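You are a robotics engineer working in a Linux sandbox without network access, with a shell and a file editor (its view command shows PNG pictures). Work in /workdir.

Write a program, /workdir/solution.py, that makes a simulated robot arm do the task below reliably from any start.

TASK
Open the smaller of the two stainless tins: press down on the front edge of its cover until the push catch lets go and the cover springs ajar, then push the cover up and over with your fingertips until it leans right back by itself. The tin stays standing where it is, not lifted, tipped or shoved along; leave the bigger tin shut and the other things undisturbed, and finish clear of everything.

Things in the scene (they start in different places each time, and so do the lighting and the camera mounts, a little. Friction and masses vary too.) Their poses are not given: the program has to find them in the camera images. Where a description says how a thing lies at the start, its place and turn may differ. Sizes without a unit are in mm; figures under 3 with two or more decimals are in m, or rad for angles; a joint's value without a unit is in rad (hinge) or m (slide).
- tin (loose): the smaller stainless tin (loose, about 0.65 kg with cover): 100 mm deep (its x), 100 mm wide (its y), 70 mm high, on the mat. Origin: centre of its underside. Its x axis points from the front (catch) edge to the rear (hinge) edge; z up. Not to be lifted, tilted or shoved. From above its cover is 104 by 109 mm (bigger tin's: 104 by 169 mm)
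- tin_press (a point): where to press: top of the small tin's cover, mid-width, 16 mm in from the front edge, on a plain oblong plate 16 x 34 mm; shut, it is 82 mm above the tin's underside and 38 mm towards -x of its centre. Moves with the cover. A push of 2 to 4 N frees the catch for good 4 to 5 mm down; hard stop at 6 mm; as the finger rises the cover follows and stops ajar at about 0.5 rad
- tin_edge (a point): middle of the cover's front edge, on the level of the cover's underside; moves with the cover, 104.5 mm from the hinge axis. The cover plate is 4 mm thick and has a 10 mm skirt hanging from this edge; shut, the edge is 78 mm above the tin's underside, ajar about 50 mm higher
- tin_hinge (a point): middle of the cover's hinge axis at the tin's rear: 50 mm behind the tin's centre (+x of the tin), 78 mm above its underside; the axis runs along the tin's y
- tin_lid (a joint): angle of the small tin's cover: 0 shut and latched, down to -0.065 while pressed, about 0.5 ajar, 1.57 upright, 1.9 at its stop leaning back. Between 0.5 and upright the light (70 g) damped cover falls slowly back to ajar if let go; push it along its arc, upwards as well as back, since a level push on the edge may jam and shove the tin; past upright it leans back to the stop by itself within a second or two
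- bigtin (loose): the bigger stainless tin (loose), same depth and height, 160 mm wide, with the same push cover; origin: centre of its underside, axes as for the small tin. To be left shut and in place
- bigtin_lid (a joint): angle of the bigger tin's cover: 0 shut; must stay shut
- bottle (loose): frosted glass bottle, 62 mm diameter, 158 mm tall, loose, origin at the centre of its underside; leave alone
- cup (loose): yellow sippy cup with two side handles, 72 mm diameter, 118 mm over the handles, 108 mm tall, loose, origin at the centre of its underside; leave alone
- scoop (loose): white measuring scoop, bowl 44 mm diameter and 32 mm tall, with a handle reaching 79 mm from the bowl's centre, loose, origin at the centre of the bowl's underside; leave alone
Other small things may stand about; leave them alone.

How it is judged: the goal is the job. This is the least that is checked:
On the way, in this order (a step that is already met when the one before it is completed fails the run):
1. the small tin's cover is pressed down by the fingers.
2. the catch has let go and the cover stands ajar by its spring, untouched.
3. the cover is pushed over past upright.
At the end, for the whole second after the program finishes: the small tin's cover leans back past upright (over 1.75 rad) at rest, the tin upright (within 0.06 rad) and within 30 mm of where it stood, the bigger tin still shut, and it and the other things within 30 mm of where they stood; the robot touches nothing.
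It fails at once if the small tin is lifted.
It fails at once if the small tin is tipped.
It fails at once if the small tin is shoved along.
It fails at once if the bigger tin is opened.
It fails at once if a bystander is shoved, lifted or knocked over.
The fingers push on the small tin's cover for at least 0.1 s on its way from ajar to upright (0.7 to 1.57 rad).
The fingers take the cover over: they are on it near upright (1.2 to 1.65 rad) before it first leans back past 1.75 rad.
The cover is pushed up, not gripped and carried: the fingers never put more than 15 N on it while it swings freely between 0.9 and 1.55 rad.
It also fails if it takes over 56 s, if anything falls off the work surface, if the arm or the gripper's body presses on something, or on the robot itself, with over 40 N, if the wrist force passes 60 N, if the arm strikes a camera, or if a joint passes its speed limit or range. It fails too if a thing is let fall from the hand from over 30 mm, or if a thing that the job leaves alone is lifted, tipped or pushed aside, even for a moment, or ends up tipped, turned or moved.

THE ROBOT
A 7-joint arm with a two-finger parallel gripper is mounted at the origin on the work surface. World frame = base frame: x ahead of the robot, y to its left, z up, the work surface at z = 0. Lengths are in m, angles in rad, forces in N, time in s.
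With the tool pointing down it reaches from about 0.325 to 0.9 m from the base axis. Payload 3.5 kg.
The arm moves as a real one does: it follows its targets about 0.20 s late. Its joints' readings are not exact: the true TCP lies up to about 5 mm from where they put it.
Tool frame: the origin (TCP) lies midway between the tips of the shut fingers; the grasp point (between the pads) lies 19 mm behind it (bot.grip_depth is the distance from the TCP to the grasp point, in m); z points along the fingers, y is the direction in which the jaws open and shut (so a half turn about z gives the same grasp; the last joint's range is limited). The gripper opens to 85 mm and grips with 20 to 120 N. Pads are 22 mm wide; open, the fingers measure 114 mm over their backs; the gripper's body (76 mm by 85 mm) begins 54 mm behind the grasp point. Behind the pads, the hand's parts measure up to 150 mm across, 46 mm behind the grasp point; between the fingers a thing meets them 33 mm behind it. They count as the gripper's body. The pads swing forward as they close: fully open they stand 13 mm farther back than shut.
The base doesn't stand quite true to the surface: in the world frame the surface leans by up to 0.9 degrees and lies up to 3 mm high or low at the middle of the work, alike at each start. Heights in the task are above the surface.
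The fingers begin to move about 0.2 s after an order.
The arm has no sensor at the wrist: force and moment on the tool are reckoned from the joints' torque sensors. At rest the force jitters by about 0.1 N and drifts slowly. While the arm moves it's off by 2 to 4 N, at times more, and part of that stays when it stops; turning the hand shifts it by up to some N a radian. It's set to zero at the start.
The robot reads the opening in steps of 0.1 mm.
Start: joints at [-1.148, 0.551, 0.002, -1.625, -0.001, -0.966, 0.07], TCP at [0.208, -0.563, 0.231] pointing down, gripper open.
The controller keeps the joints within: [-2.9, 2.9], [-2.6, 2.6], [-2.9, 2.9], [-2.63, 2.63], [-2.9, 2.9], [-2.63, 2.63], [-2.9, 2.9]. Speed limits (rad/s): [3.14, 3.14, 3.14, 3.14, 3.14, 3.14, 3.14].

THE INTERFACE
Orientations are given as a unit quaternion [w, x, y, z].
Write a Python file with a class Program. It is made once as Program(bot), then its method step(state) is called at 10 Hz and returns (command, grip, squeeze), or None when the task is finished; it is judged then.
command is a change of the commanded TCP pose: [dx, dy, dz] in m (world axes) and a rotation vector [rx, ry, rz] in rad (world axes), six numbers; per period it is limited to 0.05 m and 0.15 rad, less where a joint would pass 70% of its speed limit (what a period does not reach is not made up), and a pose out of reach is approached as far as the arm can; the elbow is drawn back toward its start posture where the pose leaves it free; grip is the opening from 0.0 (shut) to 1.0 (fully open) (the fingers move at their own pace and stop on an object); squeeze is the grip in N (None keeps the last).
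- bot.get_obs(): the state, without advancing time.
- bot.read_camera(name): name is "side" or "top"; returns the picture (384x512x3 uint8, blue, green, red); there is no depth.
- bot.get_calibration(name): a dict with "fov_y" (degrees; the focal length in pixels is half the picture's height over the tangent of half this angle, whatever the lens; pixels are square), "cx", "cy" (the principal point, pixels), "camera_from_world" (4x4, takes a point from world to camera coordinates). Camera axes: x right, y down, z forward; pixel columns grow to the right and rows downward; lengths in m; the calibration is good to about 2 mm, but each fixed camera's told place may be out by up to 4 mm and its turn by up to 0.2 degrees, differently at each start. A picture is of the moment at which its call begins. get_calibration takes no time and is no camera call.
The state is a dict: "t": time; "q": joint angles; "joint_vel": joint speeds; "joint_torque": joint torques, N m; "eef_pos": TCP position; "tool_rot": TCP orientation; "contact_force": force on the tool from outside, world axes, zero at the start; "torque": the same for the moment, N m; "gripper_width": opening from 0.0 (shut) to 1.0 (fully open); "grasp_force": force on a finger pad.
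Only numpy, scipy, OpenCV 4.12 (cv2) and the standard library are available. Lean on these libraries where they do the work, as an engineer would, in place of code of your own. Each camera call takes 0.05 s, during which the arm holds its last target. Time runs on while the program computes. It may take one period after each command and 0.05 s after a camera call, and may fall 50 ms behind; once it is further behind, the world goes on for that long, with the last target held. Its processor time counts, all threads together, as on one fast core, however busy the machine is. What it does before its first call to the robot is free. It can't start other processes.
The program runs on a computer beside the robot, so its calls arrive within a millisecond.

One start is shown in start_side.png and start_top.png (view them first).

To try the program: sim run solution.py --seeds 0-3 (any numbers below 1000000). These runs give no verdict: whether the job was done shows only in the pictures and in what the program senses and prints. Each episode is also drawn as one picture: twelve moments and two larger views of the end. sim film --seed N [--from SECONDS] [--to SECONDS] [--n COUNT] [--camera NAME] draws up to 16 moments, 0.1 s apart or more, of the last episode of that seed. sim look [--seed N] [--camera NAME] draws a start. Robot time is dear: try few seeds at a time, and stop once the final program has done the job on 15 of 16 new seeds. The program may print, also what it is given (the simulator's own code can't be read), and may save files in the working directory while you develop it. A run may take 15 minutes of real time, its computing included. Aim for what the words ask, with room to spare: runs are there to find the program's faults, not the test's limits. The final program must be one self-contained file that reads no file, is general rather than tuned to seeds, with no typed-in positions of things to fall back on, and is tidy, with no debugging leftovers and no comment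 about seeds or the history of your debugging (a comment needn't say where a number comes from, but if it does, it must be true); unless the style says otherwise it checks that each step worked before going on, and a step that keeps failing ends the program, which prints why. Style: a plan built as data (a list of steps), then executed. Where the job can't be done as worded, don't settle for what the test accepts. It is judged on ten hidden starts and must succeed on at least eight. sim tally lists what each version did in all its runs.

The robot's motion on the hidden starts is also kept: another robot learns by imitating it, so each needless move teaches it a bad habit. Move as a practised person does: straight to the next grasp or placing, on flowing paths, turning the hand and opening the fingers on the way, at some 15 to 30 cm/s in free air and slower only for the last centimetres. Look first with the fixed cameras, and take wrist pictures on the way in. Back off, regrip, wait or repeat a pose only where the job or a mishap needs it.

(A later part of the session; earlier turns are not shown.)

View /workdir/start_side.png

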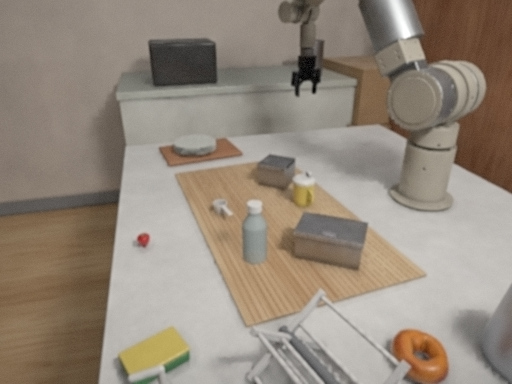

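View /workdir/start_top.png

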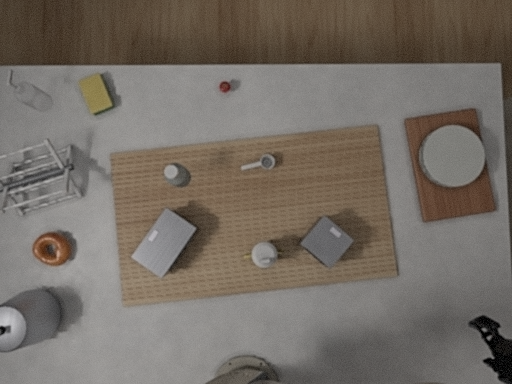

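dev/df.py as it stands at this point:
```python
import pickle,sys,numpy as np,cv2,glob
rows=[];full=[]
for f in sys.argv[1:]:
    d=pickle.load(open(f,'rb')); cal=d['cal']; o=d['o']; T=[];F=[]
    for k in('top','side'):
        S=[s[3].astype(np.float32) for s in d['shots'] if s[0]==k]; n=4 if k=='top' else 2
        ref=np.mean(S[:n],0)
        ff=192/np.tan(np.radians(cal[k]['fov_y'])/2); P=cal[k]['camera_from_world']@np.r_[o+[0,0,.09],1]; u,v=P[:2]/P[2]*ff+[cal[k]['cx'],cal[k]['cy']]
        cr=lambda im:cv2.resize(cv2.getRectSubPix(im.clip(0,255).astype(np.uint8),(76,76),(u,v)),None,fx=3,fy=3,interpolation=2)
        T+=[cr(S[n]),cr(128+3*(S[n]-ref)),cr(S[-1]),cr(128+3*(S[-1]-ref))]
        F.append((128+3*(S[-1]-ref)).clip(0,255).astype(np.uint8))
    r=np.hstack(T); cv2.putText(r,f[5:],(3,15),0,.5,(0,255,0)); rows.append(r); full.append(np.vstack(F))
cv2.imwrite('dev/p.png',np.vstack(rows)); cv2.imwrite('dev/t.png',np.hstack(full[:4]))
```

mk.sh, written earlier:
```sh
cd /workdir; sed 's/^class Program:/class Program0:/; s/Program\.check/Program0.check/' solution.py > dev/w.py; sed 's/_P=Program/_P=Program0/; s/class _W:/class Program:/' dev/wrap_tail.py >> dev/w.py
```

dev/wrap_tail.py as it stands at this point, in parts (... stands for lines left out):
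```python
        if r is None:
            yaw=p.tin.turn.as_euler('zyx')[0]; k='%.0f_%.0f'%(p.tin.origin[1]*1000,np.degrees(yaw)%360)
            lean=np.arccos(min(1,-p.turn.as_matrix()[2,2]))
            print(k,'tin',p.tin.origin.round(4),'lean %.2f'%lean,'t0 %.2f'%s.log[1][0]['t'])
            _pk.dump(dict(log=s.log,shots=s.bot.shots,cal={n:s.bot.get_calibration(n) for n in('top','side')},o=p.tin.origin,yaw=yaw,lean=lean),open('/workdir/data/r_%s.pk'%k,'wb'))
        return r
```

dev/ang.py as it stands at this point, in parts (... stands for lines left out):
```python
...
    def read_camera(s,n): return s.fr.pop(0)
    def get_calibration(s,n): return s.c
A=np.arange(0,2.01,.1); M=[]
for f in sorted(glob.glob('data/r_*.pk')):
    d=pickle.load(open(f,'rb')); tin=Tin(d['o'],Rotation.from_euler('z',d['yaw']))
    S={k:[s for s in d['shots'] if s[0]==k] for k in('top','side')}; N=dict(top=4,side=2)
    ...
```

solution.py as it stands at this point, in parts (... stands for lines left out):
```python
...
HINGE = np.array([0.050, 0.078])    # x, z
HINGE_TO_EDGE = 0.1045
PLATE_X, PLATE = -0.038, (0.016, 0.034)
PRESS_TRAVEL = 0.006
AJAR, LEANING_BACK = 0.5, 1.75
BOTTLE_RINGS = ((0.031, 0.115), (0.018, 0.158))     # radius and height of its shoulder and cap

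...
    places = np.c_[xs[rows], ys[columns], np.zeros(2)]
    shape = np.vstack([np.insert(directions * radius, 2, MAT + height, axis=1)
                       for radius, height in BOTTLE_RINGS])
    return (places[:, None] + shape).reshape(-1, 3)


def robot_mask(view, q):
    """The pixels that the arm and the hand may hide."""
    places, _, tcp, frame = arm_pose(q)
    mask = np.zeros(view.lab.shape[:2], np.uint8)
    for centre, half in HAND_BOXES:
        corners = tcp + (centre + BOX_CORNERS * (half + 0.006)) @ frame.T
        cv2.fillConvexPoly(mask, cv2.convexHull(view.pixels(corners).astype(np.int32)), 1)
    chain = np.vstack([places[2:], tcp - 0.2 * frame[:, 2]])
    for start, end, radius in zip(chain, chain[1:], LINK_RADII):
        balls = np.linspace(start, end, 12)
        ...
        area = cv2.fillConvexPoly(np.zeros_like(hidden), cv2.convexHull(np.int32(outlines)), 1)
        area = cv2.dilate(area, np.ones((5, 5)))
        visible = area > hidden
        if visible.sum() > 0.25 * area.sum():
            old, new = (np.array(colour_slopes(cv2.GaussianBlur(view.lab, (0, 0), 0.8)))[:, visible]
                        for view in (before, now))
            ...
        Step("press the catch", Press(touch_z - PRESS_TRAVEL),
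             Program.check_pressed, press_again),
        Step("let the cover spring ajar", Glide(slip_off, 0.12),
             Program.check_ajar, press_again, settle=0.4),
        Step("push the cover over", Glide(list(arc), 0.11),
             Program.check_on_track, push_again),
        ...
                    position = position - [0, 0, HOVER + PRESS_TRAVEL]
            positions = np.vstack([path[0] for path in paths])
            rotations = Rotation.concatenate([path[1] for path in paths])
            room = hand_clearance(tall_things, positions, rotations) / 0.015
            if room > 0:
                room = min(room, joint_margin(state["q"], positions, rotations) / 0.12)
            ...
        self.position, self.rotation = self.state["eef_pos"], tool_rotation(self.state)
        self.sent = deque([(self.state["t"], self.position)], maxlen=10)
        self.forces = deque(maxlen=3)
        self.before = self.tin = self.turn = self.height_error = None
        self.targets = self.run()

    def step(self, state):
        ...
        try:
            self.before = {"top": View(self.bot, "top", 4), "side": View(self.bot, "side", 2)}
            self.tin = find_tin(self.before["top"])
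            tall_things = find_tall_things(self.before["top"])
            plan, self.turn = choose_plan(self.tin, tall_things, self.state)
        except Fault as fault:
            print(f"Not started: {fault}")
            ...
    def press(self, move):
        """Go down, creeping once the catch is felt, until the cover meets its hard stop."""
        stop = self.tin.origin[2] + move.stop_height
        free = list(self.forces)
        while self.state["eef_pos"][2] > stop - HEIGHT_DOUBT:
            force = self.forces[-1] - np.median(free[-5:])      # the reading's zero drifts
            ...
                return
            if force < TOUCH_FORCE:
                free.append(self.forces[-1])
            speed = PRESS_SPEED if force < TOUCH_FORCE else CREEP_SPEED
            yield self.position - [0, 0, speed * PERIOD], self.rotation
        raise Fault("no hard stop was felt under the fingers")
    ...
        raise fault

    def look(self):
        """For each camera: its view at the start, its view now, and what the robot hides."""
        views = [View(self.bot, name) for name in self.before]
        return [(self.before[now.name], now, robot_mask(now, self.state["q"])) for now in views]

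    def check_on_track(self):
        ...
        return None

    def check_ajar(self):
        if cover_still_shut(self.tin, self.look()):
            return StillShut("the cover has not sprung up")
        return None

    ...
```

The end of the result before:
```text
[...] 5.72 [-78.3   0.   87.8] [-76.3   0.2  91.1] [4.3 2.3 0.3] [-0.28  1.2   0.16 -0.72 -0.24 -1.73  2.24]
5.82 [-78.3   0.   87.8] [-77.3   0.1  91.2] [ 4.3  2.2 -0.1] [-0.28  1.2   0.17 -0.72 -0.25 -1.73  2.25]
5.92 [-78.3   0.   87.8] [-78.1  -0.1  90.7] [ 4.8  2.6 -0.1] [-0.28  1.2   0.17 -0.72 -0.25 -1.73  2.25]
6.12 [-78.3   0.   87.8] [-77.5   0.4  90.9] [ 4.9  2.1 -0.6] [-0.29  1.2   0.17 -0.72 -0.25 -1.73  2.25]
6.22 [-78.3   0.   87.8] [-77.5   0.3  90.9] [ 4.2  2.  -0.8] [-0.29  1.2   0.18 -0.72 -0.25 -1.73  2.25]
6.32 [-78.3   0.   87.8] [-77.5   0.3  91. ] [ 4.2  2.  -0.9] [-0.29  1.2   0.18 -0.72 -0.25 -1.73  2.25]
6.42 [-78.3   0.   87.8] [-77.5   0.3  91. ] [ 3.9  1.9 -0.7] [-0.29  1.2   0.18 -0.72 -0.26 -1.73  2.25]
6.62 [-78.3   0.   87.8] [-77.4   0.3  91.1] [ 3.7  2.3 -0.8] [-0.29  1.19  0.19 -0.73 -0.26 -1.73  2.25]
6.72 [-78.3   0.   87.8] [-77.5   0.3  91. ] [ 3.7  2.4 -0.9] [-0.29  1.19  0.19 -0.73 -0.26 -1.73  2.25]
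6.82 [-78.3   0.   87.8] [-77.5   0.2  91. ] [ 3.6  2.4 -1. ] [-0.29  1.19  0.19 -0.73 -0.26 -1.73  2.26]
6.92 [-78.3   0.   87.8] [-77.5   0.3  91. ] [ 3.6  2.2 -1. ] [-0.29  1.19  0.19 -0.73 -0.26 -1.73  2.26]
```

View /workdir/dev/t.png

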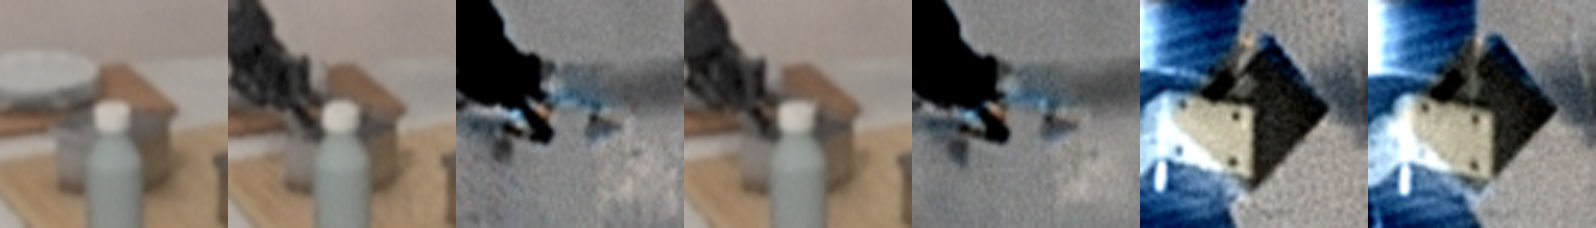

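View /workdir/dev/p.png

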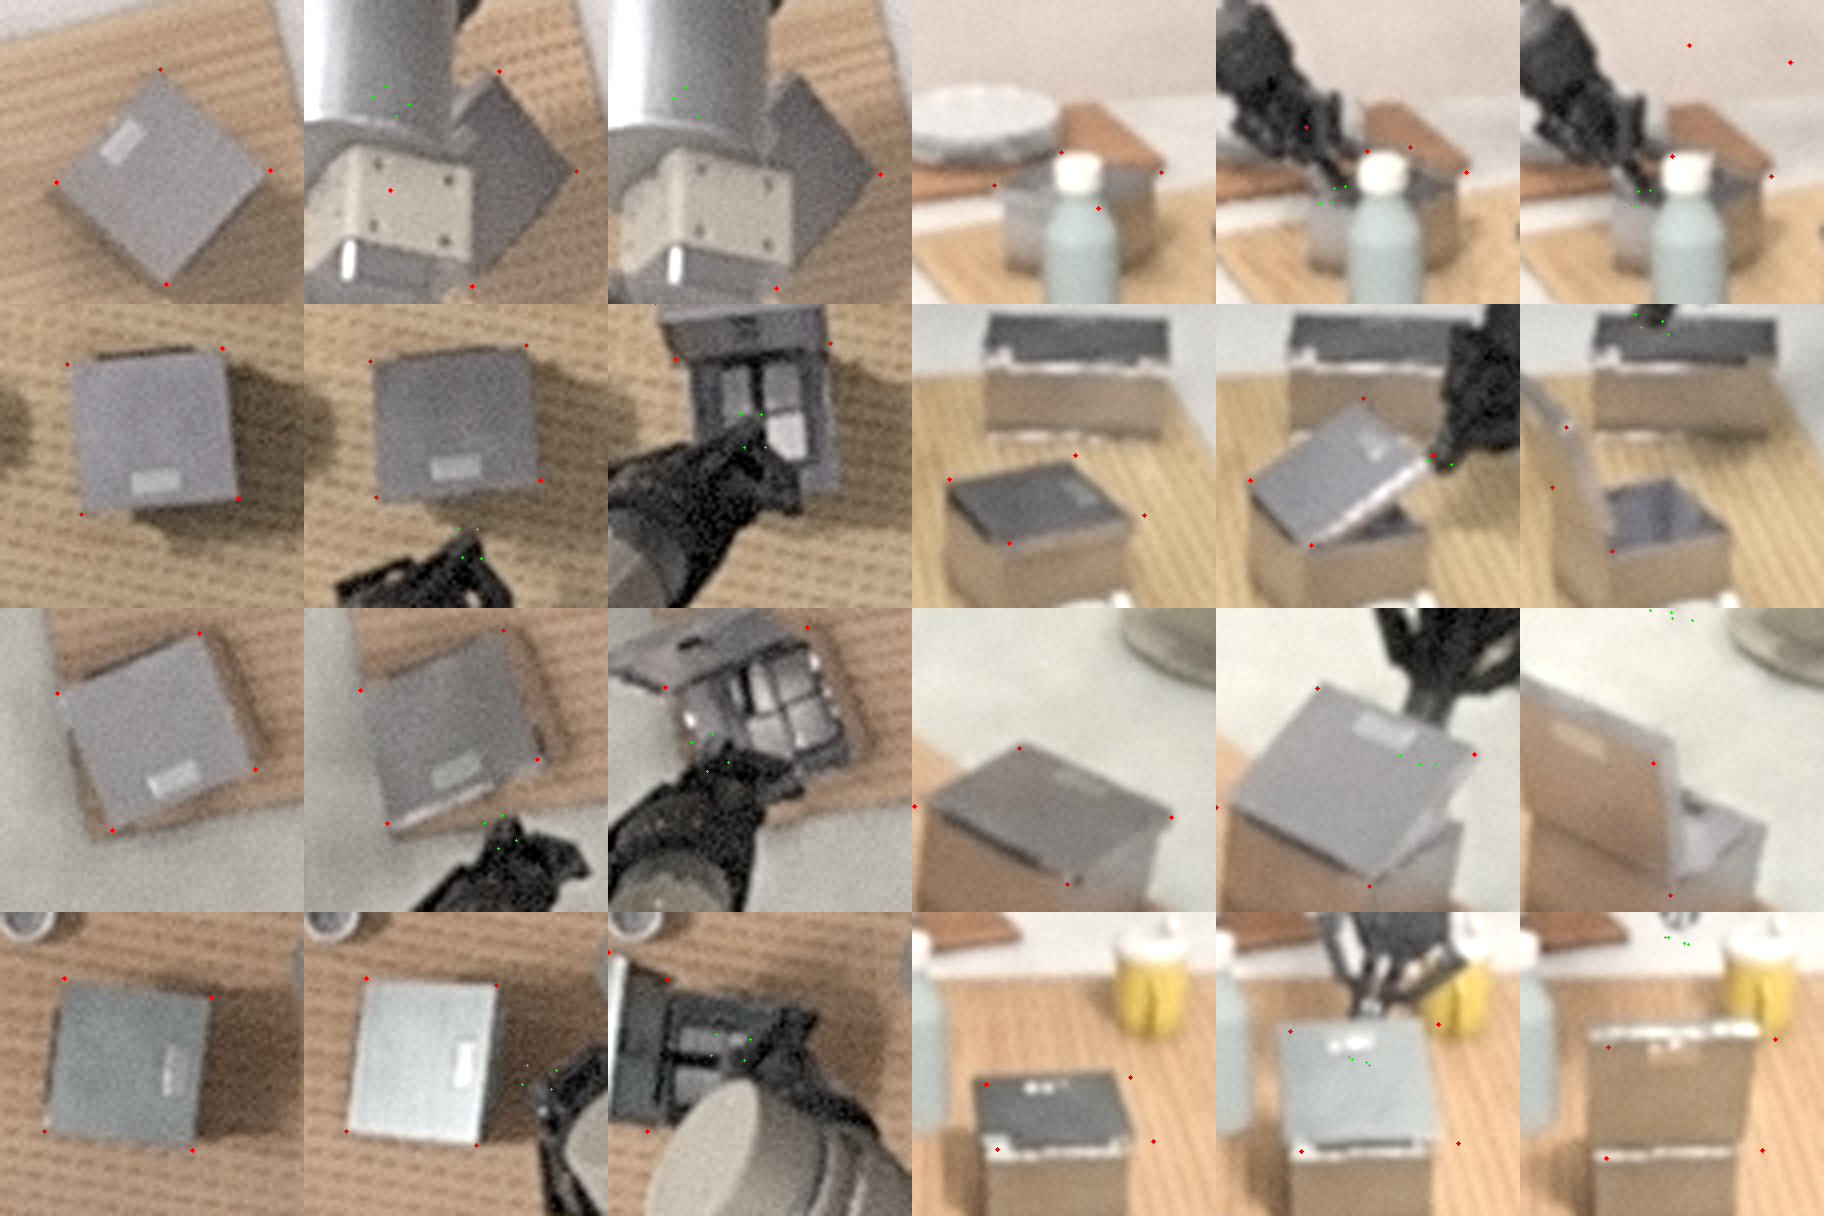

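```bash
cd /workdir; python3 - <<'E'
s=open('solution.py').read()
s=s.replace('''    return (places[:, None] + shape).reshape(-1, 3)''','''    return places[:, None] + shape''')
s=s.replace("hand_clearance(tall_things, positions","hand_clearance(np.vstack(tall_things), positions")
s=s.replace('''def robot_mask(view, q):
    """The pixels that the arm and the hand may hide."""
    places, _, tcp, frame = arm_pose(q)
    mask = np.zeros(view.lab.shape[:2], np.uint8)
    for centre, half in HAND_BOXES:
        corners = tcp + (centre + BOX_CORNERS * (half + 0.006)) @ frame.T
        cv2.fillConvexPoly(mask, cv2.convexHull(view.pixels(corners).astype(np.int32)), 1)
''','''def hidden_pixels(view, tin, tall_things, q):
    """Mask of the pixels where the robot or a tall thing may stand before the tin."""
    places, _, tcp, frame = arm_pose(q)
    solids = [tcp + (centre + BOX_CORNERS * half) @ frame.T for centre, half in HAND_BOXES]
    solids += [np.vstack([thing, thing * (1, 1, 0)]) for thing in tall_things
               if view.depth(thing).mean() < view.depth(tin.origin)]
    mask = np.zeros(view.lab.shape[:2], np.uint8)
    for solid in solids:
        cv2.fillConvexPoly(mask, cv2.convexHull(np.int32(view.pixels(solid))), 1)
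    mask = cv2.dilate(mask, np.ones((5, 5)))
''')
s=s.replace("visible.sum() > 0.25 * area.sum()","visible.sum() > 0.4 * area.sum()")
s=s.replace('''            tall_things = find_tall_things(self.before["top"])
            plan, self.turn = choose_plan(self.tin, tall_things, self.state)''','''            self.tall_things = find_tall_things(self.before["top"])
            plan, self.turn = choose_plan(self.tin, self.tall_things, self.state)''')
s=s.replace("        self.before = self.tin = self.turn = self.height_error = None\n","        self.before = self.tin = self.tall_things = self.turn = None\n        self.height_error = self.catch_travel = None\n")
s=s.replace('''and what the robot hides."""
        views = [View(self.bot, name) for name in self.before]
        return [(self.before[now.name], now, robot_mask(now, self.state["q"])) for now in views]''','''and the pixels that are hidden."""
        views = [View(self.bot, name) for name in self.before]
        return [(self.before[now.name], now,
                 hidden_pixels(now, self.tin, self.tall_things, self.state["q"])) for now in views]''')
a=s.index("        free = list(self.forces)"); b=s.index("            speed = PRESS_SPEED if")
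s=s[:a]+'''        free, touch_height = list(self.forces), stop
        while (height := self.state["eef_pos"][2]) > stop - HEIGHT_DOUBT:
            force = self.forces[-1] - np.median(free[-5:])      # the reading's zero drifts
            if force > STOP_FORCE:
                self.height_error, self.catch_travel = height - stop, touch_height - height
                return
            if force < TOUCH_FORCE:
                free.append(self.forces[-1])
                touch_height = height
'''+s[b:]
s=s.replace('''        if cover_still_shut(self.tin, self.look()):
            return StillShut("the cover has not sprung up")''','''        """The catch is free if it was felt to give all the way; if not, the cameras decide."""
        if self.catch_travel < CATCH_DEPTH and cover_still_shut(self.tin, self.look()):
            return StillShut("the cover has not sprung up")''')
s=s.replace("PRESS_TRAVEL = 0.006\n","CATCH_DEPTH, PRESS_TRAVEL = 0.005, 0.006\n")
s=s.replace("Program.check_ajar, press_again, settle=0.4","Program.check_ajar, press_again, settle=0.5")
open('solution.py','w').write(s)
s=open('dev/wrap_tail.py').read().replace("'t0 %.2f'%s.log[1][0]['t']","'travel %.1f'%(p.catch_travel*1e3)")
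open('dev/wrap_tail.py','w').write(s)
E
cat > dev/ang3.py <<'E'
import pickle,sys,glob; sys.path.insert(0,'.')
from solution import *
class B:
    def __init__(s,fr,c): s.fr=list(fr); s.c=c
    def read_camera(s,n): return s.fr.pop(0)
    def get_calibration(s,n): return s.c
for f in sorted(glob.glob('data/r_*.pk')):
    d=pickle.load(open(f,'rb')); tin=Tin(d['o'],Rotation.from_euler('z',d['yaw']))
    S={k:[s for s in d['shots'] if s[0]==k] for k in('top','side')}; N=dict(top=4,side=2)
    bef={k:View(B([s[3] for s in S[k][:N[k]]],d['cal'][k]),k,N[k]) for k in S}; tall=find_tall_things(bef['top']); o=[]
    for a,b in zip(S['top'][4:],S['side'][2:]):
        L=[(bef[k],v,hidden_pixels(v,tin,tall,a[2])) for k,s in(('top',a),('side',b)) for v in [View(B([s[3]],d['cal'][k]),k)]]
        o.append('shut' if cover_still_shut(tin,L) else '%.1f'%cover_angle(tin,L))
    print(f[7:-3].ljust(9),*o)
E
python3 dev/ang3.py; sh dev/mk.sh; sim run dev/w.py --seeds 116,127,3,8 | grep -v drawn; sim tally | tail -2; python3 dev/df.py $(ls -t data/r_*.pk | head -4)
```

View /workdir/dev/p.png

```bash
cd /workdir; cat solution.py; awk 'length>100' solution.py; python3 -m pyflakes solution.py
```

```text
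-107_179  0.5 1.9
-146_150  shut shut shut 0.7 0.5 0.5 0.5 1.9
-296_226  0.3 0.5 0.3 0.3 0.3 0.4 0.5 0.5 0.5
-302_107  shut shut shut 0.6 0.5 0.5 0.5 1.9
-326_209  0.4 1.9
-392_353  0.5 1.9
153_165   shut shut shut 0.5 0.5 0.5 0.5 1.9
15_83     0.6 1.9
186_162   0.4 1.9
21_108    0.4 1.9
286_23    0.5 1.9
297_111   0.5 1.9
43_6      0.6 1.9
58_48     0.4 1.9
98_233    0.3 1.9
seed 116: ran (10.69 s, 0.39 s of it while the program computed)
  peaks (forces smoothed over 0.04 s; joint_speed as a share of its limit): {'wrist_N': 10.95, 'joint_speed': 0.44}
  printed:
    angle 2.0
    The small tin is open
    -296_226 tin [ 0.622  -0.2964  0.0082] lean 0.49 travel 5.9
seed 127: ran (10.59 s, 0.29 s of it while the program computed)
  peaks (forces smoothed over 0.04 s; joint_speed as a share of its limit): {'wrist_N': 9.1, 'joint_speed': 0.16}
  printed:
    angle 1.9
    The small tin is open
    -272_204 tin [ 0.543  -0.2717  0.008 ] lean 0.49 travel 6.9
seed 3: ran (10.55 s, 0.25 s of it while the program computed)
  peaks (forces smoothed over 0.04 s; joint_speed as a share of its limit): {'wrist_N': 12.41, 'joint_speed': 0.48}
  printed:
    angle 2.0
    The small tin is open
    -284_248 tin [ 0.5619 -0.2838  0.0057] lean 0.55 travel 5.8
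seed 8: ran (11.37 s, 0.27 s of it while the program computed)
  peaks (forces smoothed over 0.04 s; joint_speed as a share of its limit): {'wrist_N': 10.48, 'joint_speed': 0.17}
  printed:
    angle 1.9
    The small tin is open
    -26_211 tin [ 0.4815 -0.0262  0.0036] lean 0.55 travel 6.6
4 run
version 9, dev/w.py: 4 runs, on seeds 3,8,116,127; peak wrist force 12 N, highest fall 0 mm, largest shift of a thing to be left alone 5 mm
The program as it stands hasn't run.
```

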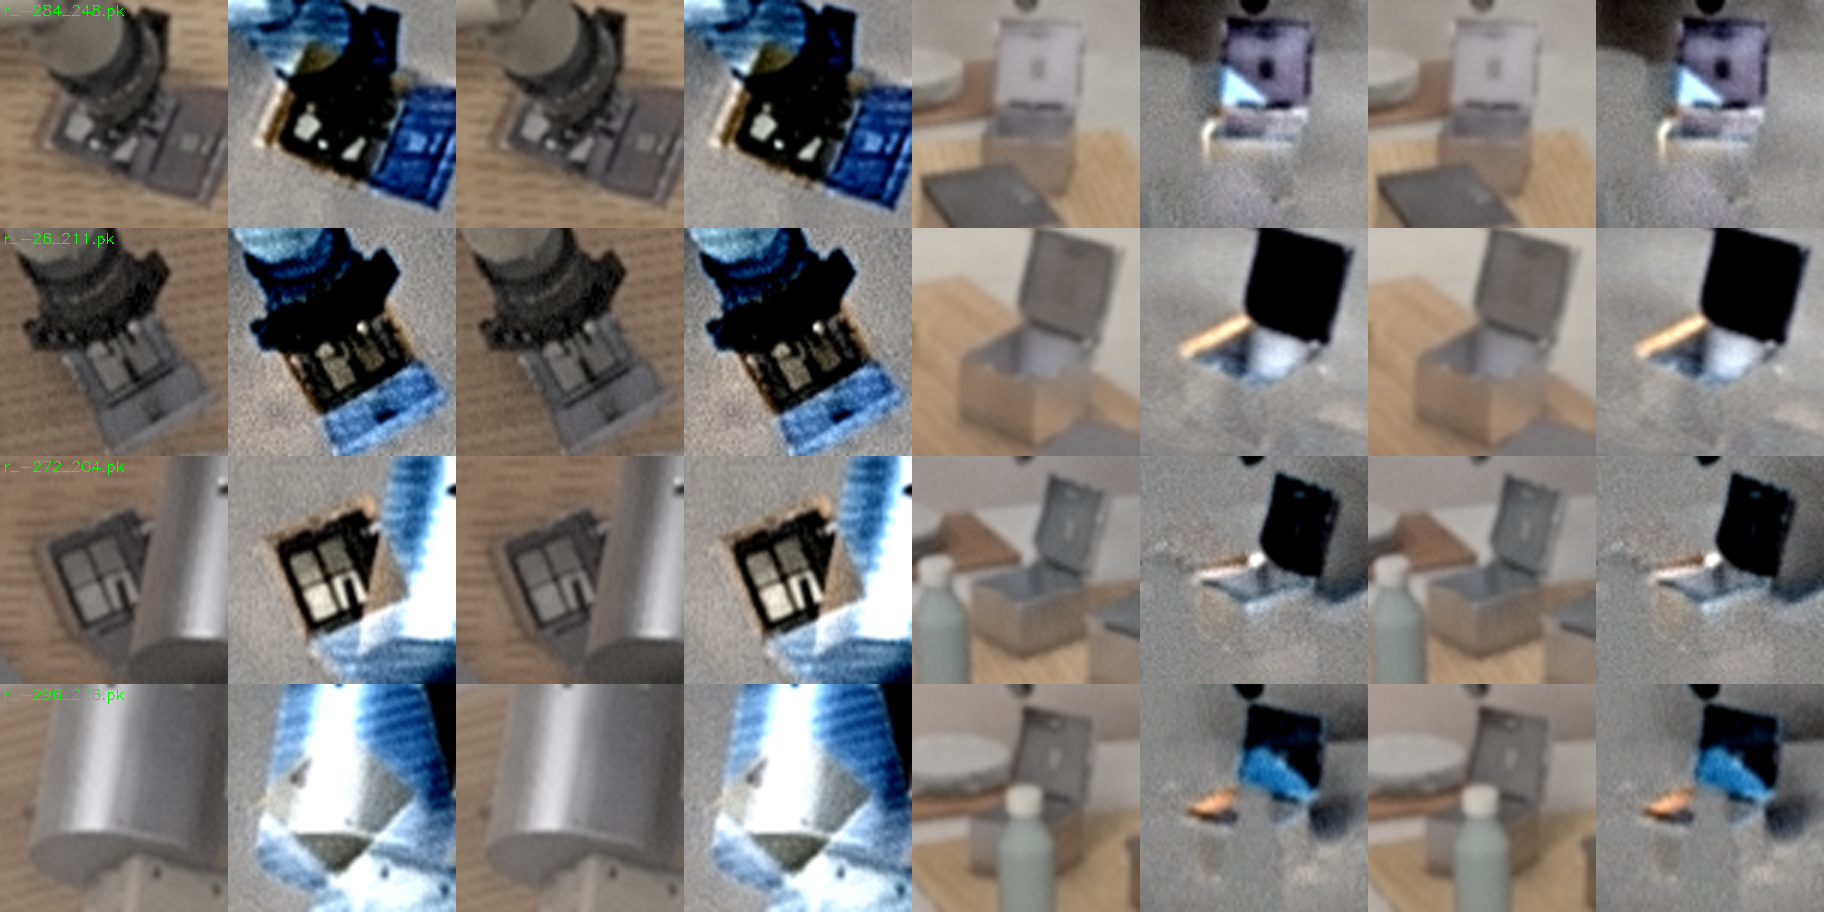

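```text
"""Open the smaller push-catch tin with the tips of the shut fingers.

The top camera gives the tin's pose and the places of tall things near it. The hand leans
towards the tin's front, as far as the arm and those things allow, and keeps that lean while it
presses the catch, slips off the front edge and pushes the cover over along its arc.

Tin frame: origin in the middle of the underside, x from the catch to the hinge, z up.
"""
from collections import deque
from dataclasses import dataclass
from itertools import product
from typing import Callable

import cv2
import numpy as np
from scipy.interpolate import BSpline
from scipy.ndimage import map_coordinates, maximum_filter
from scipy.spatial.transform import Rotation, Slerp

# The tin
MAT = 0.003                         # rough thickness; the press measures the tin's true height
COVER_TOP = 0.082
COVER = (0.104, 0.109)
COVER_THICKNESS, SKIRT = 0.004, 0.010
COVER_CENTRE_X = -0.0025
HINGE = np.array([0.050, 0.078])    # x, z
HINGE_TO_EDGE = 0.1045
PLATE_X, PLATE = -0.038, (0.016, 0.034)
CATCH_DEPTH, PRESS_TRAVEL = 0.005, 0.006
AJAR, LEANING_BACK = 0.5, 1.75
BOTTLE_RINGS = ((0.031, 0.115), (0.018, 0.158))     # radius and height of its shoulder and cap

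# The arm: each joint's offset from the one before and its axis, fitted to the robot's readings
PERIOD = 0.1
LAG = 0.3                           # from giving a target to reading it back
JOINT_OFFSETS = np.array([[0, 0, 0], [0, 0, 0.3439], [0, 0.1172, 0], [0, 0, 0.5265],
                          [0, -0.0943, 0], [0, 0, 0.3921], [0, -0.0643, 0]])
JOINT_AXES = np.array([[0, 0, 1], [0, 1, 0], [0, 0, 1], [0, -1, 0],
                       [0, 0, 1], [0, -1, 0], [0, 0, 1]], float)
WRIST_TO_TCP = 0.3379
JOINT_RANGE = np.array([2.9, 2.6, 2.9, 2.63, 2.9, 2.63, 2.9])
POSTURE_PULL = np.array([0, 0.05, 0.05, 0.05, 0.05, 0.05, 0])
PAD_HALF_WIDTH = 0.011
LINK_RADII = (0.10, 0.12, 0.08, 0.07, 0.055)        # from the upper arm to the flange
# Boxes round the shut hand, in the tool frame: (centre, half size)
HAND_BOXES = np.array([[[0, 0, -0.020], [0.012, 0.020, 0.020]],
                       [[0, 0, -0.053], [0.020, 0.065, 0.013]],
                       [[0, 0, -0.088], [0.038, 0.075, 0.023]],
                       [[0, 0, -0.180], [0.045, 0.045, 0.070]]])

# Motion
# (lean to the tin's front, roll to its side), best first: more lean means less risk of a jam
HAND_POSES = [(0.55, 0), (0.45, 0)] + [(lean, roll) for lean in (0.35, 0.25, 0.12, 0)
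                                       for roll in (0, 0.35, -0.35)]
TRAVEL_HEIGHT, TRANSIT_RADIUS = 0.215, 0.5
ACCELERATION, TURN_RATE = 0.6, 1.1
PRESS_SPEED, CREEP_SPEED = 0.018, 0.005
TOUCH_FORCE, STOP_FORCE, BUMP_FORCE = 1.8, 7.5, 14.0
HOVER, HEIGHT_DOUBT = 0.009, 0.015
TRIES = 3

# Vision
SEARCH_X, SEARCH_Y, CELL = (0.25, 0.85), (-0.55, 0.55), 0.003
BOX_CORNERS = np.array(list(product((-1, 1), repeat=3)))
SHIFTS = np.float32(list(product(range(-3, 4), repeat=2)))
PIXEL_DOUBT = {"top": 2.0, "side": 5.0}             # the tin's pose comes from the top camera
EDGE_NOISE = 0.4
SAME_PICTURE = 0.88                                 # correlation of the colour slopes
COLOUR_WEIGHT = np.float32([0.5, 1, 1])             # Lab; shadows mostly change the lightness


class Fault(Exception):
    """A step did not do what it should."""


class StillShut(Fault):
    """The catch has not let go, so the job must begin again."""


def turn2(angle):
    c, s = np.cos(angle), np.sin(angle)
    return np.array([[c, -s], [s, c]])


def tool_rotation(state):
    return Rotation.from_quat(np.roll(state["tool_rot"], -1))


@dataclass
class Tin:
    origin: np.ndarray
    turn: Rotation

    def to_world(self, points):
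        return self.origin + np.asarray(points) @ self.turn.as_matrix().T

    def midplane_to_world(self, xz):
        return self.to_world(np.insert(np.asarray(xz, float), 1, 0, axis=-1))


# ---------------------------------------------------------------------------------- vision

class View:
    """A camera's picture in Lab colour, averaged over a few frames, read at world points."""

    def __init__(self, bot, name, frames=1):
        self.name = name
        pictures = [bot.read_camera(name) for _ in range(frames)]
        mean = np.mean(pictures, axis=0, dtype=np.float32) / 255
        self.lab = cv2.cvtColor(mean, cv2.COLOR_BGR2Lab)
        told = bot.get_calibration(name)
        self.focal = mean.shape[0] / 2 / np.tan(np.radians(told["fov_y"]) / 2)
        lens = np.array([[self.focal, 0, told["cx"]], [0, self.focal, told["cy"]], [0, 0, 1]])
        self.projection = lens @ np.asarray(told["camera_from_world"])[:3]

    def depth(self, points):
        return points @ self.projection[2, :3] + self.projection[2, 3]

    def pixels(self, points):
        image = points @ self.projection[:, :3].T + self.projection[:, 3]
        return (image[..., :2] / image[..., 2:]).astype(np.float32)

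    def patch(self, centre, yaw, xs, ys):
        """Colours on a level grid at the height of the shut cover; axis 0 runs along xs."""
        grid = np.stack(np.meshgrid(xs, ys, indexing="ij"), -1) @ turn2(yaw).T + centre
        points = np.dstack([grid, np.full(grid.shape[:2], MAT + COVER_TOP)])
        return cv2.remap(self.lab, self.pixels(points), None, cv2.INTER_LINEAR,
                         borderMode=cv2.BORDER_REPLICATE)


def box_mean(image, size):
    return cv2.blur(image, (round(size / CELL) | 1,) * 2)


def search_cover(top):
    """Rough centre and yaw of the plain grey oblong that has an edge at each side of COVER."""
    xs, ys = np.arange(*SEARCH_X, CELL), np.arange(*SEARCH_Y, CELL)
    lab = cv2.GaussianBlur(top.patch((0, 0), 0, xs, ys), (0, 0), 0.8) * COLOUR_WEIGHT
    gx, gy = cv2.Sobel(lab, -1, 0, 1, scale=1 / 8), cv2.Sobel(lab, -1, 1, 0, scale=1 / 8)
    gxx, gxy, gyy = (gx * gx).sum(2), (gx * gy).sum(2), (gy * gy).sum(2)
    rough = box_mean(np.minimum(np.sqrt(gxx + gyy), 1.5), 0.06)
    chroma = np.linalg.norm(lab[..., 1:], axis=2)
    inner = box_mean(chroma, 0.06)
    plain = (rough < 0.7) & (inner < 10) & (box_mean(chroma, 0.2) > inner + 2)
    cells = np.argwhere(plain)
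    if len(cells) == 0:
        raise Fault("nothing like a tin's cover shows in the top picture")
    along, flat = np.linspace(-0.42, 0.42, 9), np.array([len(ys), 1])
    found = []
    for yaw in np.radians(np.arange(0, 180, 5)):
        axes, score = turn2(yaw).T, 1.0
        for k, (nx, ny) in enumerate(axes.astype(np.float32)):
            edge = np.sqrt(np.clip(gxx * nx * nx + 2 * gxy * nx * ny + gyy * ny * ny, 0, 9))
            for sign in (-1, 1):
                side = sign * COVER[k] / 2 * axes[k] + np.outer(along * COVER[1 - k], axes[1 - k])
                at = (np.rint(side / CELL).astype(int) @ flat)[:, None] + cells @ flat
                score = score * edge.take(at, mode="clip").mean(0)
        score = score ** 0.25 - rough[plain]
        found.append((score.max(), yaw, *cells[score.argmax()]))
    score, yaw, row, column = max(found)
    if score < 1.2:
        raise Fault("the small tin's cover does not show in the top picture")
    return np.array([xs[row], ys[column]]), yaw


def fit_outline(top, centre, yaw):
    """Refine the cover's centre and yaw by fitting a line to each of its four edges."""
    pitch = 0.0005
    depths, along = np.arange(0.040, 0.068, pitch), np.linspace(-0.04, 0.04, 17)
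    slopes = np.linspace(-0.08, 0.08, 17)
    rows = np.arange(len(depths))[:, None] + slopes[:, None, None] * along / pitch
    columns = np.broadcast_to(np.arange(len(along)), rows.shape)
    expected = np.exp(-0.5 * ((depths - np.mean(COVER) / 2) / 0.008) ** 2)
    for _ in range(2):
        reach, slant = [], []
        for side in range(4):
            strip = top.patch(centre, yaw + side * np.pi / 2, depths, along) * COLOUR_WEIGHT
            change = np.linalg.norm(np.gradient(cv2.blur(strip, (3, 3)), axis=0), axis=2)
            lines = np.tanh(map_coordinates(change, [rows, columns], order=1)).mean(2) * expected
            slope, depth = np.unravel_index(lines.argmax(), lines.shape)
            reach.append(depths[depth])
            slant.append(slopes[slope])
        centre = centre + turn2(yaw) @ [reach[0] - reach[2], reach[1] - reach[3]] / 2
        yaw -= np.median(slant)
    return centre, yaw


def facing_score(top, centre, yaw):
    """How well this yaw puts the press plate at the front and the dark hinge at the rear."""
    xs, ys = np.linspace(-0.047, -0.015, 17), np.linspace(-0.034, 0.034, 35)
    lab = top.patch(centre, yaw, xs, ys)
    x, y = np.meshgrid(xs - (PLATE_X - COVER_CENTRE_X), ys, indexing="ij")
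    outside = np.maximum(abs(x) - PLATE[0] / 2, abs(y) - PLATE[1] / 2)
    shading, around = np.stack([np.ones_like(x), x, y], -1), outside > 0.004
    mark = lab - shading @ np.linalg.lstsq(shading[around], lab[around], rcond=None)[0]
    plate = np.sqrt((cv2.blur(mark, (3, 3))[outside < 0] ** 2).sum(1).mean())

    ys = np.linspace(-0.05, 0.05, 51)
    rear = top.patch(centre, yaw, np.linspace(0.053, 0.057, 5), ys)[..., 0].mean(0)
    hinge = rear[abs(ys) > 0.039].mean() / rear[(abs(ys) > 0.018) & (abs(ys) < 0.032)].mean()
    return np.log(plate) + 2 * np.log(hinge)


def find_tin(top):
    centre, yaw = fit_outline(top, *search_cover(top))
    yaw = max(yaw + np.arange(4) * np.pi / 2, key=lambda turn: facing_score(top, centre, turn))
    turn = Rotation.from_euler("z", yaw)
    return Tin(np.append(centre, MAT) - turn.apply([COVER_CENTRE_X, 0, 0]), turn)


def find_tall_things(top):
    """Points round the two roundest grey things, the bottle and the cup, both as tall bottles."""
    xs, ys = np.arange(*SEARCH_X, CELL), np.arange(*SEARCH_Y, CELL)
    chroma = np.linalg.norm(top.patch((0, 0), 0, xs, ys)[..., 1:], axis=2)
    chroma = cv2.GaussianBlur(chroma, (0, 0), 1)
    directions = np.array([turn2(angle)[0] for angle in np.arange(12) * np.pi / 6])

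    def ring(radius):
        shifts = np.rint(directions * radius / CELL).astype(int)
        return np.array([np.roll(chroma, shift, axis=(0, 1)) for shift in shifts])

    inside, outside = ring(0.025), ring(0.046)
    contrast = (outside - inside) / (outside + 5)
    roundness = np.sort(contrast, axis=0)[2:6].mean(0)
    peaks = np.where(roundness == maximum_filter(roundness, 31), roundness, -np.inf)
    rows, columns = np.unravel_index(np.argpartition(peaks, -2, axis=None)[-2:], peaks.shape)
    places = np.c_[xs[rows], ys[columns], np.zeros(2)]
    shape = np.vstack([np.insert(directions * radius, 2, MAT + height, axis=1)
                       for radius, height in BOTTLE_RINGS])
    return places[:, None] + shape


def hidden_pixels(view, tin, tall_things, q):
    """Mask of the pixels where the robot or a tall thing may stand before the tin."""
    places, _, tcp, frame = arm_pose(q)
    solids = [tcp + (centre + BOX_CORNERS * half) @ frame.T for centre, half in HAND_BOXES]
    solids += [np.vstack([thing, thing * (1, 1, 0)]) for thing in tall_things
               if view.depth(thing).mean() < view.depth(tin.origin)]
    mask = np.zeros(view.lab.shape[:2], np.uint8)
    for solid in solids:
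        cv2.fillConvexPoly(mask, cv2.convexHull(np.int32(view.pixels(solid))), 1)
    mask = cv2.dilate(mask, np.ones((5, 5)))
    chain = np.vstack([places[2:], tcp - 0.2 * frame[:, 2]])
    for start, end, radius in zip(chain, chain[1:], LINK_RADII):
        balls = np.linspace(start, end, 12)
        for pixel, depth in zip(view.pixels(balls).astype(int), view.depth(balls)):
            cv2.circle(mask, pixel.tolist(), int(view.focal * radius / max(depth, 0.1)), 1, -1)
    return mask


def cover_outline(view, tin, angle):
    """Pixels along the outline that the cover has at this angle, and the outline's normals."""
    depth = np.where(BOX_CORNERS[:, 0] > 0, -HINGE_TO_EDGE, 0)
    height = np.where(BOX_CORNERS[:, 2] > 0, COVER_THICKNESS, -SKIRT * (depth < 0))
    xz = HINGE + np.c_[depth, height] @ turn2(angle)
    corners = tin.to_world(np.insert(xz, 1, BOX_CORNERS[:, 1] * COVER[1] / 2, axis=1))
    hull = cv2.convexHull(view.pixels(corners))[:, 0]
    points, normals = [], []
    for start, side in zip(hull, np.roll(hull, -1, axis=0) - hull):
        length = np.linalg.norm(side)
        for gone in np.arange(0.75, length, 1.5):
            points.append(start + side * gone / length)
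            normals.append(side[::-1] * (1, -1) / length)
    return np.array(points, np.float32), np.array(normals, np.float32)


def colour_slopes(lab):
    return [cv2.Sobel(lab * COLOUR_WEIGHT, -1, dx, 1 - dx, scale=1 / 8) for dx in (1, 0)]


def cover_still_shut(tin, looks):
    """Whether the cover looks as it did at the start to each camera that can see enough of it."""
    likeness = []
    for before, now, hidden in looks:
        outlines = np.vstack([cover_outline(now, tin, angle)[0] for angle in (0, AJAR)])
        area = cv2.fillConvexPoly(np.zeros_like(hidden), cv2.convexHull(np.int32(outlines)), 1)
        area = cv2.dilate(area, np.ones((5, 5)))
        visible = area > hidden
        if visible.sum() > 0.4 * area.sum():
            old, new = (np.array(colour_slopes(cv2.GaussianBlur(view.lab, (0, 0), 0.8)))[:, visible]
                        for view in (before, now))
            likeness.append((old * new).sum() / np.linalg.norm(old) / np.linalg.norm(new))
    return bool(likeness) and min(likeness) > SAME_PICTURE


def cover_angle(tin, looks):
    """The angle of the unlatched cover: the one whose outline lies on the most new edges."""
    angles = np.linspace(0.3, 2.0, 18)
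    found, seen = np.zeros((2, len(angles)))
    for before, now, hidden in looks:
        slopes = [colour_slopes(now.lab), colour_slopes(now.lab - before.lab)]
        shift_weights = np.exp(-0.5 * (SHIFTS ** 2).sum(1) / PIXEL_DOUBT[now.name] ** 2)
        for i, angle in enumerate(angles):
            points, normals = cover_outline(now, tin, angle)
            visible = map_coordinates(hidden, points.T[::-1], order=0, cval=1) == 0
            tried = points + SHIFTS[:, None]
            across = [np.linalg.norm(
                cv2.remap(gx, tried, None, cv2.INTER_LINEAR) * normals[:, :1]
                + cv2.remap(gy, tried, None, cv2.INTER_LINEAR) * normals[:, 1:], axis=2)
                for gx, gy in slopes]
            edge = np.maximum(np.minimum(*across) - EDGE_NOISE, 0)
            found[i] += ((edge / (edge + 1)) @ visible * shift_weights).max()
            seen[i] += visible.sum()
    return angles[np.argmax(found / (seen + 20))]


# -------------------------------------------------------------------------------- planning

def arm_pose(q):
    """The joints' places and axes, and the TCP's position and rotation matrix."""
    place, frame, places, axes = np.zeros(3), np.eye(3), [], []
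    turns = Rotation.from_rotvec(JOINT_AXES * q[:, None]).as_matrix()
    for offset, axis, turn in zip(JOINT_OFFSETS, JOINT_AXES, turns):
        place = place + frame @ offset
        places.append(place)
        axes.append(frame @ axis)
        frame = frame @ turn
    tcp = place + WRIST_TO_TCP * frame[:, 2]
    return np.array(places), np.array(axes), tcp, frame * [-1, -1, 1]


def joint_margin(q, positions, rotations):
    """Least room, in rad, that the joints keep to their limits, speeds and a straight elbow."""
    rest, margin = q, np.inf
    for position, rotation in zip(positions, rotations.as_matrix()):
        before = q
        for pull in (POSTURE_PULL, 0):
            places, axes, tcp, frame = arm_pose(q)
            jacobian = np.vstack([np.cross(axes, tcp - places).T, axes.T])
            error = np.append(position - tcp, cv2.Rodrigues(rotation @ frame.T)[0])
            drawn = pull * (rest - q)
            q = q + drawn + jacobian.T @ np.linalg.solve(
                jacobian @ jacobian.T + 1e-4 * np.eye(6), error - jacobian @ drawn)
        margin = min(margin, (JOINT_RANGE - abs(q)).min(), abs(q[3]) - 0.4,
                     2 * (0.22 - abs(q - before).max()))
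        if margin < 0:
            break
    return margin


def hand_clearance(points, positions, rotations):
    """Least distance between the hand, along a path, and the points."""
    local = (points - positions[:, None]) @ rotations.as_matrix()
    gaps = np.maximum(abs(local[:, :, None] - HAND_BOXES[:, 0]) - HAND_BOXES[:, 1], 0)
    return np.linalg.norm(gaps, axis=-1).min()


def timed_path(controls, turn_from, turn_to, speed, end_speed=0.0):
    """Poses, one a period, along the spline of the control points; the turn is made on the way."""
    degree = min(3, len(controls) - 1)
    knots = np.pad(np.linspace(0, 1, len(controls) - degree + 1), degree, mode="edge")
    points = BSpline(knots, controls, degree)(np.linspace(0, 1, 300))
    steps = np.maximum(np.linalg.norm(np.diff(points, axis=0), axis=1), 1e-7)
    gone = np.append(0, np.cumsum(steps))
    share = np.minimum(gone / (0.9 * gone[-1]), 1)
    share = share * share * (3 - 2 * share)
    turning = (turn_to * turn_from.inv()).magnitude() * np.gradient(share, gone)
    speeds = np.minimum.reduce([
        np.full_like(gone, speed), TURN_RATE / np.maximum(turning, 1e-6),
        np.sqrt(2 * ACCELERATION * gone),
        np.sqrt(end_speed ** 2 + ACCELERATION * (gone[-1] - gone))])
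    times = np.append(0, np.cumsum(2 * steps / (speeds[1:] + speeds[:-1])))
    ticks = np.linspace(0, times[-1], int(np.ceil(times[-1] / PERIOD)) + 1)[1:]
    positions = np.transpose([np.interp(ticks, times, axis) for axis in points.T])
    slerp = Slerp([0, 1], Rotation.concatenate([turn_from, turn_to]))
    return positions, slerp(np.interp(ticks, times, share))


@dataclass
class Glide:
    """A flowing move through (x, z) control points of the TCP in the tin's midplane."""
    points: list
    speed: float
    end_speed: float = 0.0

    def path(self, tin, position, turn_from, turn_to):
        controls = tin.midplane_to_world(self.points)
        distance = np.linalg.norm(position - controls[0])
        if distance > 0.2:      # from afar: keep high, and bow out if the way passes near the base
            transit = np.linspace(position, controls[0], int(distance / 0.08) + 2)[1:-1]
            radius = np.linalg.norm(transit[:, :2], axis=1, keepdims=True)
            least = min(TRANSIT_RADIUS, np.linalg.norm(controls[0, :2]))
            transit[:, :2] *= np.maximum(least / radius, 1)
            controls = np.vstack([transit, controls])
        return timed_path(np.vstack([position, controls]), turn_from, turn_to,
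                          self.speed, self.end_speed)


@dataclass
class Press:
    """A slow move straight down to the cover's hard stop, expected at this height of the TCP."""
    stop_height: float


@dataclass
class Retry:
    """After a fault: a safe move to where the named step can begin."""
    way_back: Glide
    resume_at: str


@dataclass
class Step:
    name: str
    move: Glide | Press
    check: Callable                 # a method of Program that returns a Fault or None
    retry: Retry
    settle: float = 0.0             # time for the arm and the cover to come to rest before a check


def make_plan(lean):
    """The steps of the job for a hand that leans by this angle towards the tin's front."""
    along = np.array([np.sin(lean), -np.cos(lean)])
    to_face = PAD_HALF_WIDTH * np.array([np.cos(lean), np.sin(lean)])   # TCP to the pushing face
    press_x = PLATE_X - 0.002 + to_face[0]
    touch_z = COVER_TOP + to_face[1]
    waiting = (-0.068 - to_face[0], touch_z + 0.002)    # just outside the cover's sweep

    # The skirt's lip circles the hinge. It slides towards the fingertips while the cover is low
    # and away from them near upright, so that friction helps the cover on instead of wedging it.
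    lip_angles = np.linspace(0.2, LEANING_BACK - SKIRT / HINGE_TO_EDGE, 11)
    lips = HINGE + np.hypot(HINGE_TO_EDGE, SKIRT) * np.c_[-np.cos(lip_angles), np.sin(lip_angles)]
    overlap = np.interp(lip_angles, (0.2, 1.1, 1.65), (0.023, 0.014, 0.020))
    arc = lips - to_face + np.outer(overlap, along)
    arc[:, 1] = np.maximum(arc[:, 1], waiting[1])

    reach = [(press_x, TRAVEL_HEIGHT), (press_x, 0.15), (press_x, touch_z + HOVER)]
    slip_off = [(press_x, touch_z + 0.010), (press_x - 0.02, touch_z + 0.010),
                (waiting[0] + 0.008, touch_z + 0.006), waiting]
    withdraw = [arc[-1] - (0.03, 0), (0.0, TRAVEL_HEIGHT)]
    press_again = Retry(Glide([(waiting[0], TRAVEL_HEIGHT)], 0.15), "reach the press plate")
    push_again = Retry(Glide([(waiting[0] - 0.01, 0.18), (waiting[0], 0.14), waiting], 0.15),
                       "push the cover over")
    return [
        Step("reach the press plate", Glide(reach, 0.28, PRESS_SPEED),
             Program.check_on_track, press_again),
        Step("press the catch", Press(touch_z - PRESS_TRAVEL),
             Program.check_pressed, press_again),
        Step("let the cover spring ajar", Glide(slip_off, 0.12),
             Program.check_ajar, press_again, settle=0.5),
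        Step("push the cover over", Glide(list(arc), 0.11),
             Program.check_on_track, push_again),
        Step("draw the hand clear", Glide(withdraw, 0.2),
             Program.check_open, push_again, settle=0.4),
    ]


def choose_plan(tin, tall_things, state):
    """The plan and hand orientation with the most lean that suits the arm and the neighbours."""
    start, options = tool_rotation(state), []
    for lean, roll in HAND_POSES:
        plan = make_plan(lean)
        turns = [tin.turn * Rotation.from_euler("YXZ", [np.pi - lean, roll, spin])
                 for spin in (0, np.pi)]
        for turn in sorted(turns, key=lambda r: (r * start.inv()).magnitude()):
            paths, position, rotation = [], state["eef_pos"], start
            for step in plan:
                if isinstance(step.move, Glide):
                    paths.append(step.move.path(tin, position, rotation, turn))
                    position, rotation = paths[-1][0][-1], turn
                else:
                    position = position - [0, 0, HOVER + PRESS_TRAVEL]
            positions = np.vstack([path[0] for path in paths])
            rotations = Rotation.concatenate([path[1] for path in paths])
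            room = hand_clearance(np.vstack(tall_things), positions, rotations) / 0.015
            if room > 0:
                room = min(room, joint_margin(state["q"], positions, rotations) / 0.12)
            if room >= 1:
                return plan, turn
            options.append((room, plan, turn))
    room, plan, turn = max(options, key=lambda option: option[0])
    if room <= 0:
        raise Fault("the hand cannot get to the front of the tin")
    return plan, turn


# ------------------------------------------------------------------------------- execution

class Program:
    def __init__(self, bot):
        self.bot = bot
        self.state = bot.get_obs()
        self.position, self.rotation = self.state["eef_pos"], tool_rotation(self.state)
        self.sent = deque([(self.state["t"], self.position)], maxlen=10)
        self.forces = deque(maxlen=3)
        self.before = self.tin = self.tall_things = self.turn = None
        self.height_error = self.catch_travel = None
        self.targets = self.run()

    def step(self, state):
        self.state = state
        self.forces.append(state["contact_force"][2])
        target = next(self.targets, None)
        if target is None:
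            return None
        position, rotation = target
        command = np.append(position - self.position, (rotation * self.rotation.inv()).as_rotvec())
        self.position, self.rotation = position, rotation
        self.sent.append((state["t"], position))
        return command, 0.0, 40.0

    def run(self):
        """Look, plan, then carry out and check each step; yields one target pose a period."""
        try:
            self.before = {"top": View(self.bot, "top", 4), "side": View(self.bot, "side", 2)}
            self.tin = find_tin(self.before["top"])
            self.tall_things = find_tall_things(self.before["top"])
            plan, self.turn = choose_plan(self.tin, self.tall_things, self.state)
        except Fault as fault:
            print(f"Not started: {fault}")
            return
        names, index = [step.name for step in plan], 0
        faults = dict.fromkeys(names, 0)
        while index < len(plan):
            step = plan[index]
            try:
                yield from (self.glide if isinstance(step.move, Glide) else self.press)(step.move)
                yield from self.verify(step)
                index += 1
            except Fault as fault:
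                faults[step.name] += 1
                print(f"'{step.name}' failed: {fault}")
                if faults[step.name] == TRIES:
                    print(f"Giving up after {TRIES} tries")
                    yield from self.rise()
                    return
                retry = plan[0].retry if isinstance(fault, StillShut) else step.retry
                yield from self.glide(retry.way_back, guarded=False)
                index = names.index(retry.resume_at)
        print("The small tin is open")

    # Moves

    def tracking_error(self):
        """Measured position less the target that the arm should have reached by now."""
        times, positions = zip(*self.sent)
        due = [np.interp(self.state["t"] - LAG, times, axis) for axis in np.transpose(positions)]
        return self.state["eef_pos"] - due

    def take_up_offset(self):
        """Commands are increments, so keep the idea of the commanded position true to the arm."""
        shift = 0.15 * self.tracking_error()
        self.position = self.position + shift
        self.sent = deque([(t, position + shift) for t, position in self.sent], self.sent.maxlen)

    def glide(self, move, guarded=True):
        positions, rotations = move.path(self.tin, self.position, self.rotation, self.turn)
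        for position, rotation in zip(positions, rotations):
            if self.state["eef_pos"][2] > 0.12:
                self.take_up_offset()
            yield position, rotation
            if guarded and self.pushed_back(position) > BUMP_FORCE:
                raise Fault("the hand ran into something")

    def pushed_back(self, position):
        """The force against the hand's motion."""
        ahead = position - self.state["eef_pos"]
        return -self.state["contact_force"] @ ahead / max(np.linalg.norm(ahead), 0.01)

    def press(self, move):
        """Go down, creeping once the catch is felt, until the cover meets its hard stop."""
        stop = self.tin.origin[2] + move.stop_height
        free, touch_height = list(self.forces), stop
        while (height := self.state["eef_pos"][2]) > stop - HEIGHT_DOUBT:
            force = self.forces[-1] - np.median(free[-5:])      # the reading's zero drifts
            if force > STOP_FORCE:
                self.height_error, self.catch_travel = height - stop, touch_height - height
                return
            if force < TOUCH_FORCE:
                free.append(self.forces[-1])
                touch_height = height
            speed = PRESS_SPEED if force < TOUCH_FORCE else CREEP_SPEED
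            yield self.position - [0, 0, speed * PERIOD], self.rotation
        raise Fault("no hard stop was felt under the fingers")

    def hold(self, seconds):
        for _ in range(round(seconds / PERIOD)):
            yield self.position, self.rotation

    def rise(self):
        top = np.append(self.position[:2], TRAVEL_HEIGHT + 0.03)
        yield from zip(*timed_path([self.position, top], self.rotation, self.rotation, 0.15))
        yield from self.hold(LAG)

    # Checks

    def verify(self, step):
        """Run the step's check; a cover that may still be on its way gets further looks."""
        for _ in range(TRIES if step.settle else 1):
            yield from self.hold(step.settle)
            fault = step.check(self)
            if fault is None:
                return
        raise fault

    def look(self):
        """For each camera: its view at the start, its view now, and the pixels that are hidden."""
        views = [View(self.bot, name) for name in self.before]
        return [(self.before[now.name], now,
                 hidden_pixels(now, self.tin, self.tall_things, self.state["q"])) for now in views]

    def check_on_track(self):
        miss = np.linalg.norm(self.tracking_error())
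        if miss > 0.008:
            return Fault(f"the hand is {miss * 1000:.0f} mm off its path")
        return None

    def check_pressed(self):
        """Accept a hard stop near the expected height, and take the tin's true height from it."""
        if self.height_error > HEIGHT_DOUBT:
            return Fault("the fingers met something above the cover")
        self.tin.origin[2] += self.height_error
        return None

    def check_ajar(self):
        """The catch is free if it was felt to give all the way; if not, the cameras decide."""
        if self.catch_travel < CATCH_DEPTH and cover_still_shut(self.tin, self.look()):
            return StillShut("the cover has not sprung up")
        return None

    def check_open(self):
        looks = self.look()
        if cover_still_shut(self.tin, looks):
            return StillShut("the cover is shut")
        angle = cover_angle(self.tin, looks)
        if angle < LEANING_BACK:
            return Fault(f"the cover is seen at {angle:.1f} rad, not leaning back")
        return None
```

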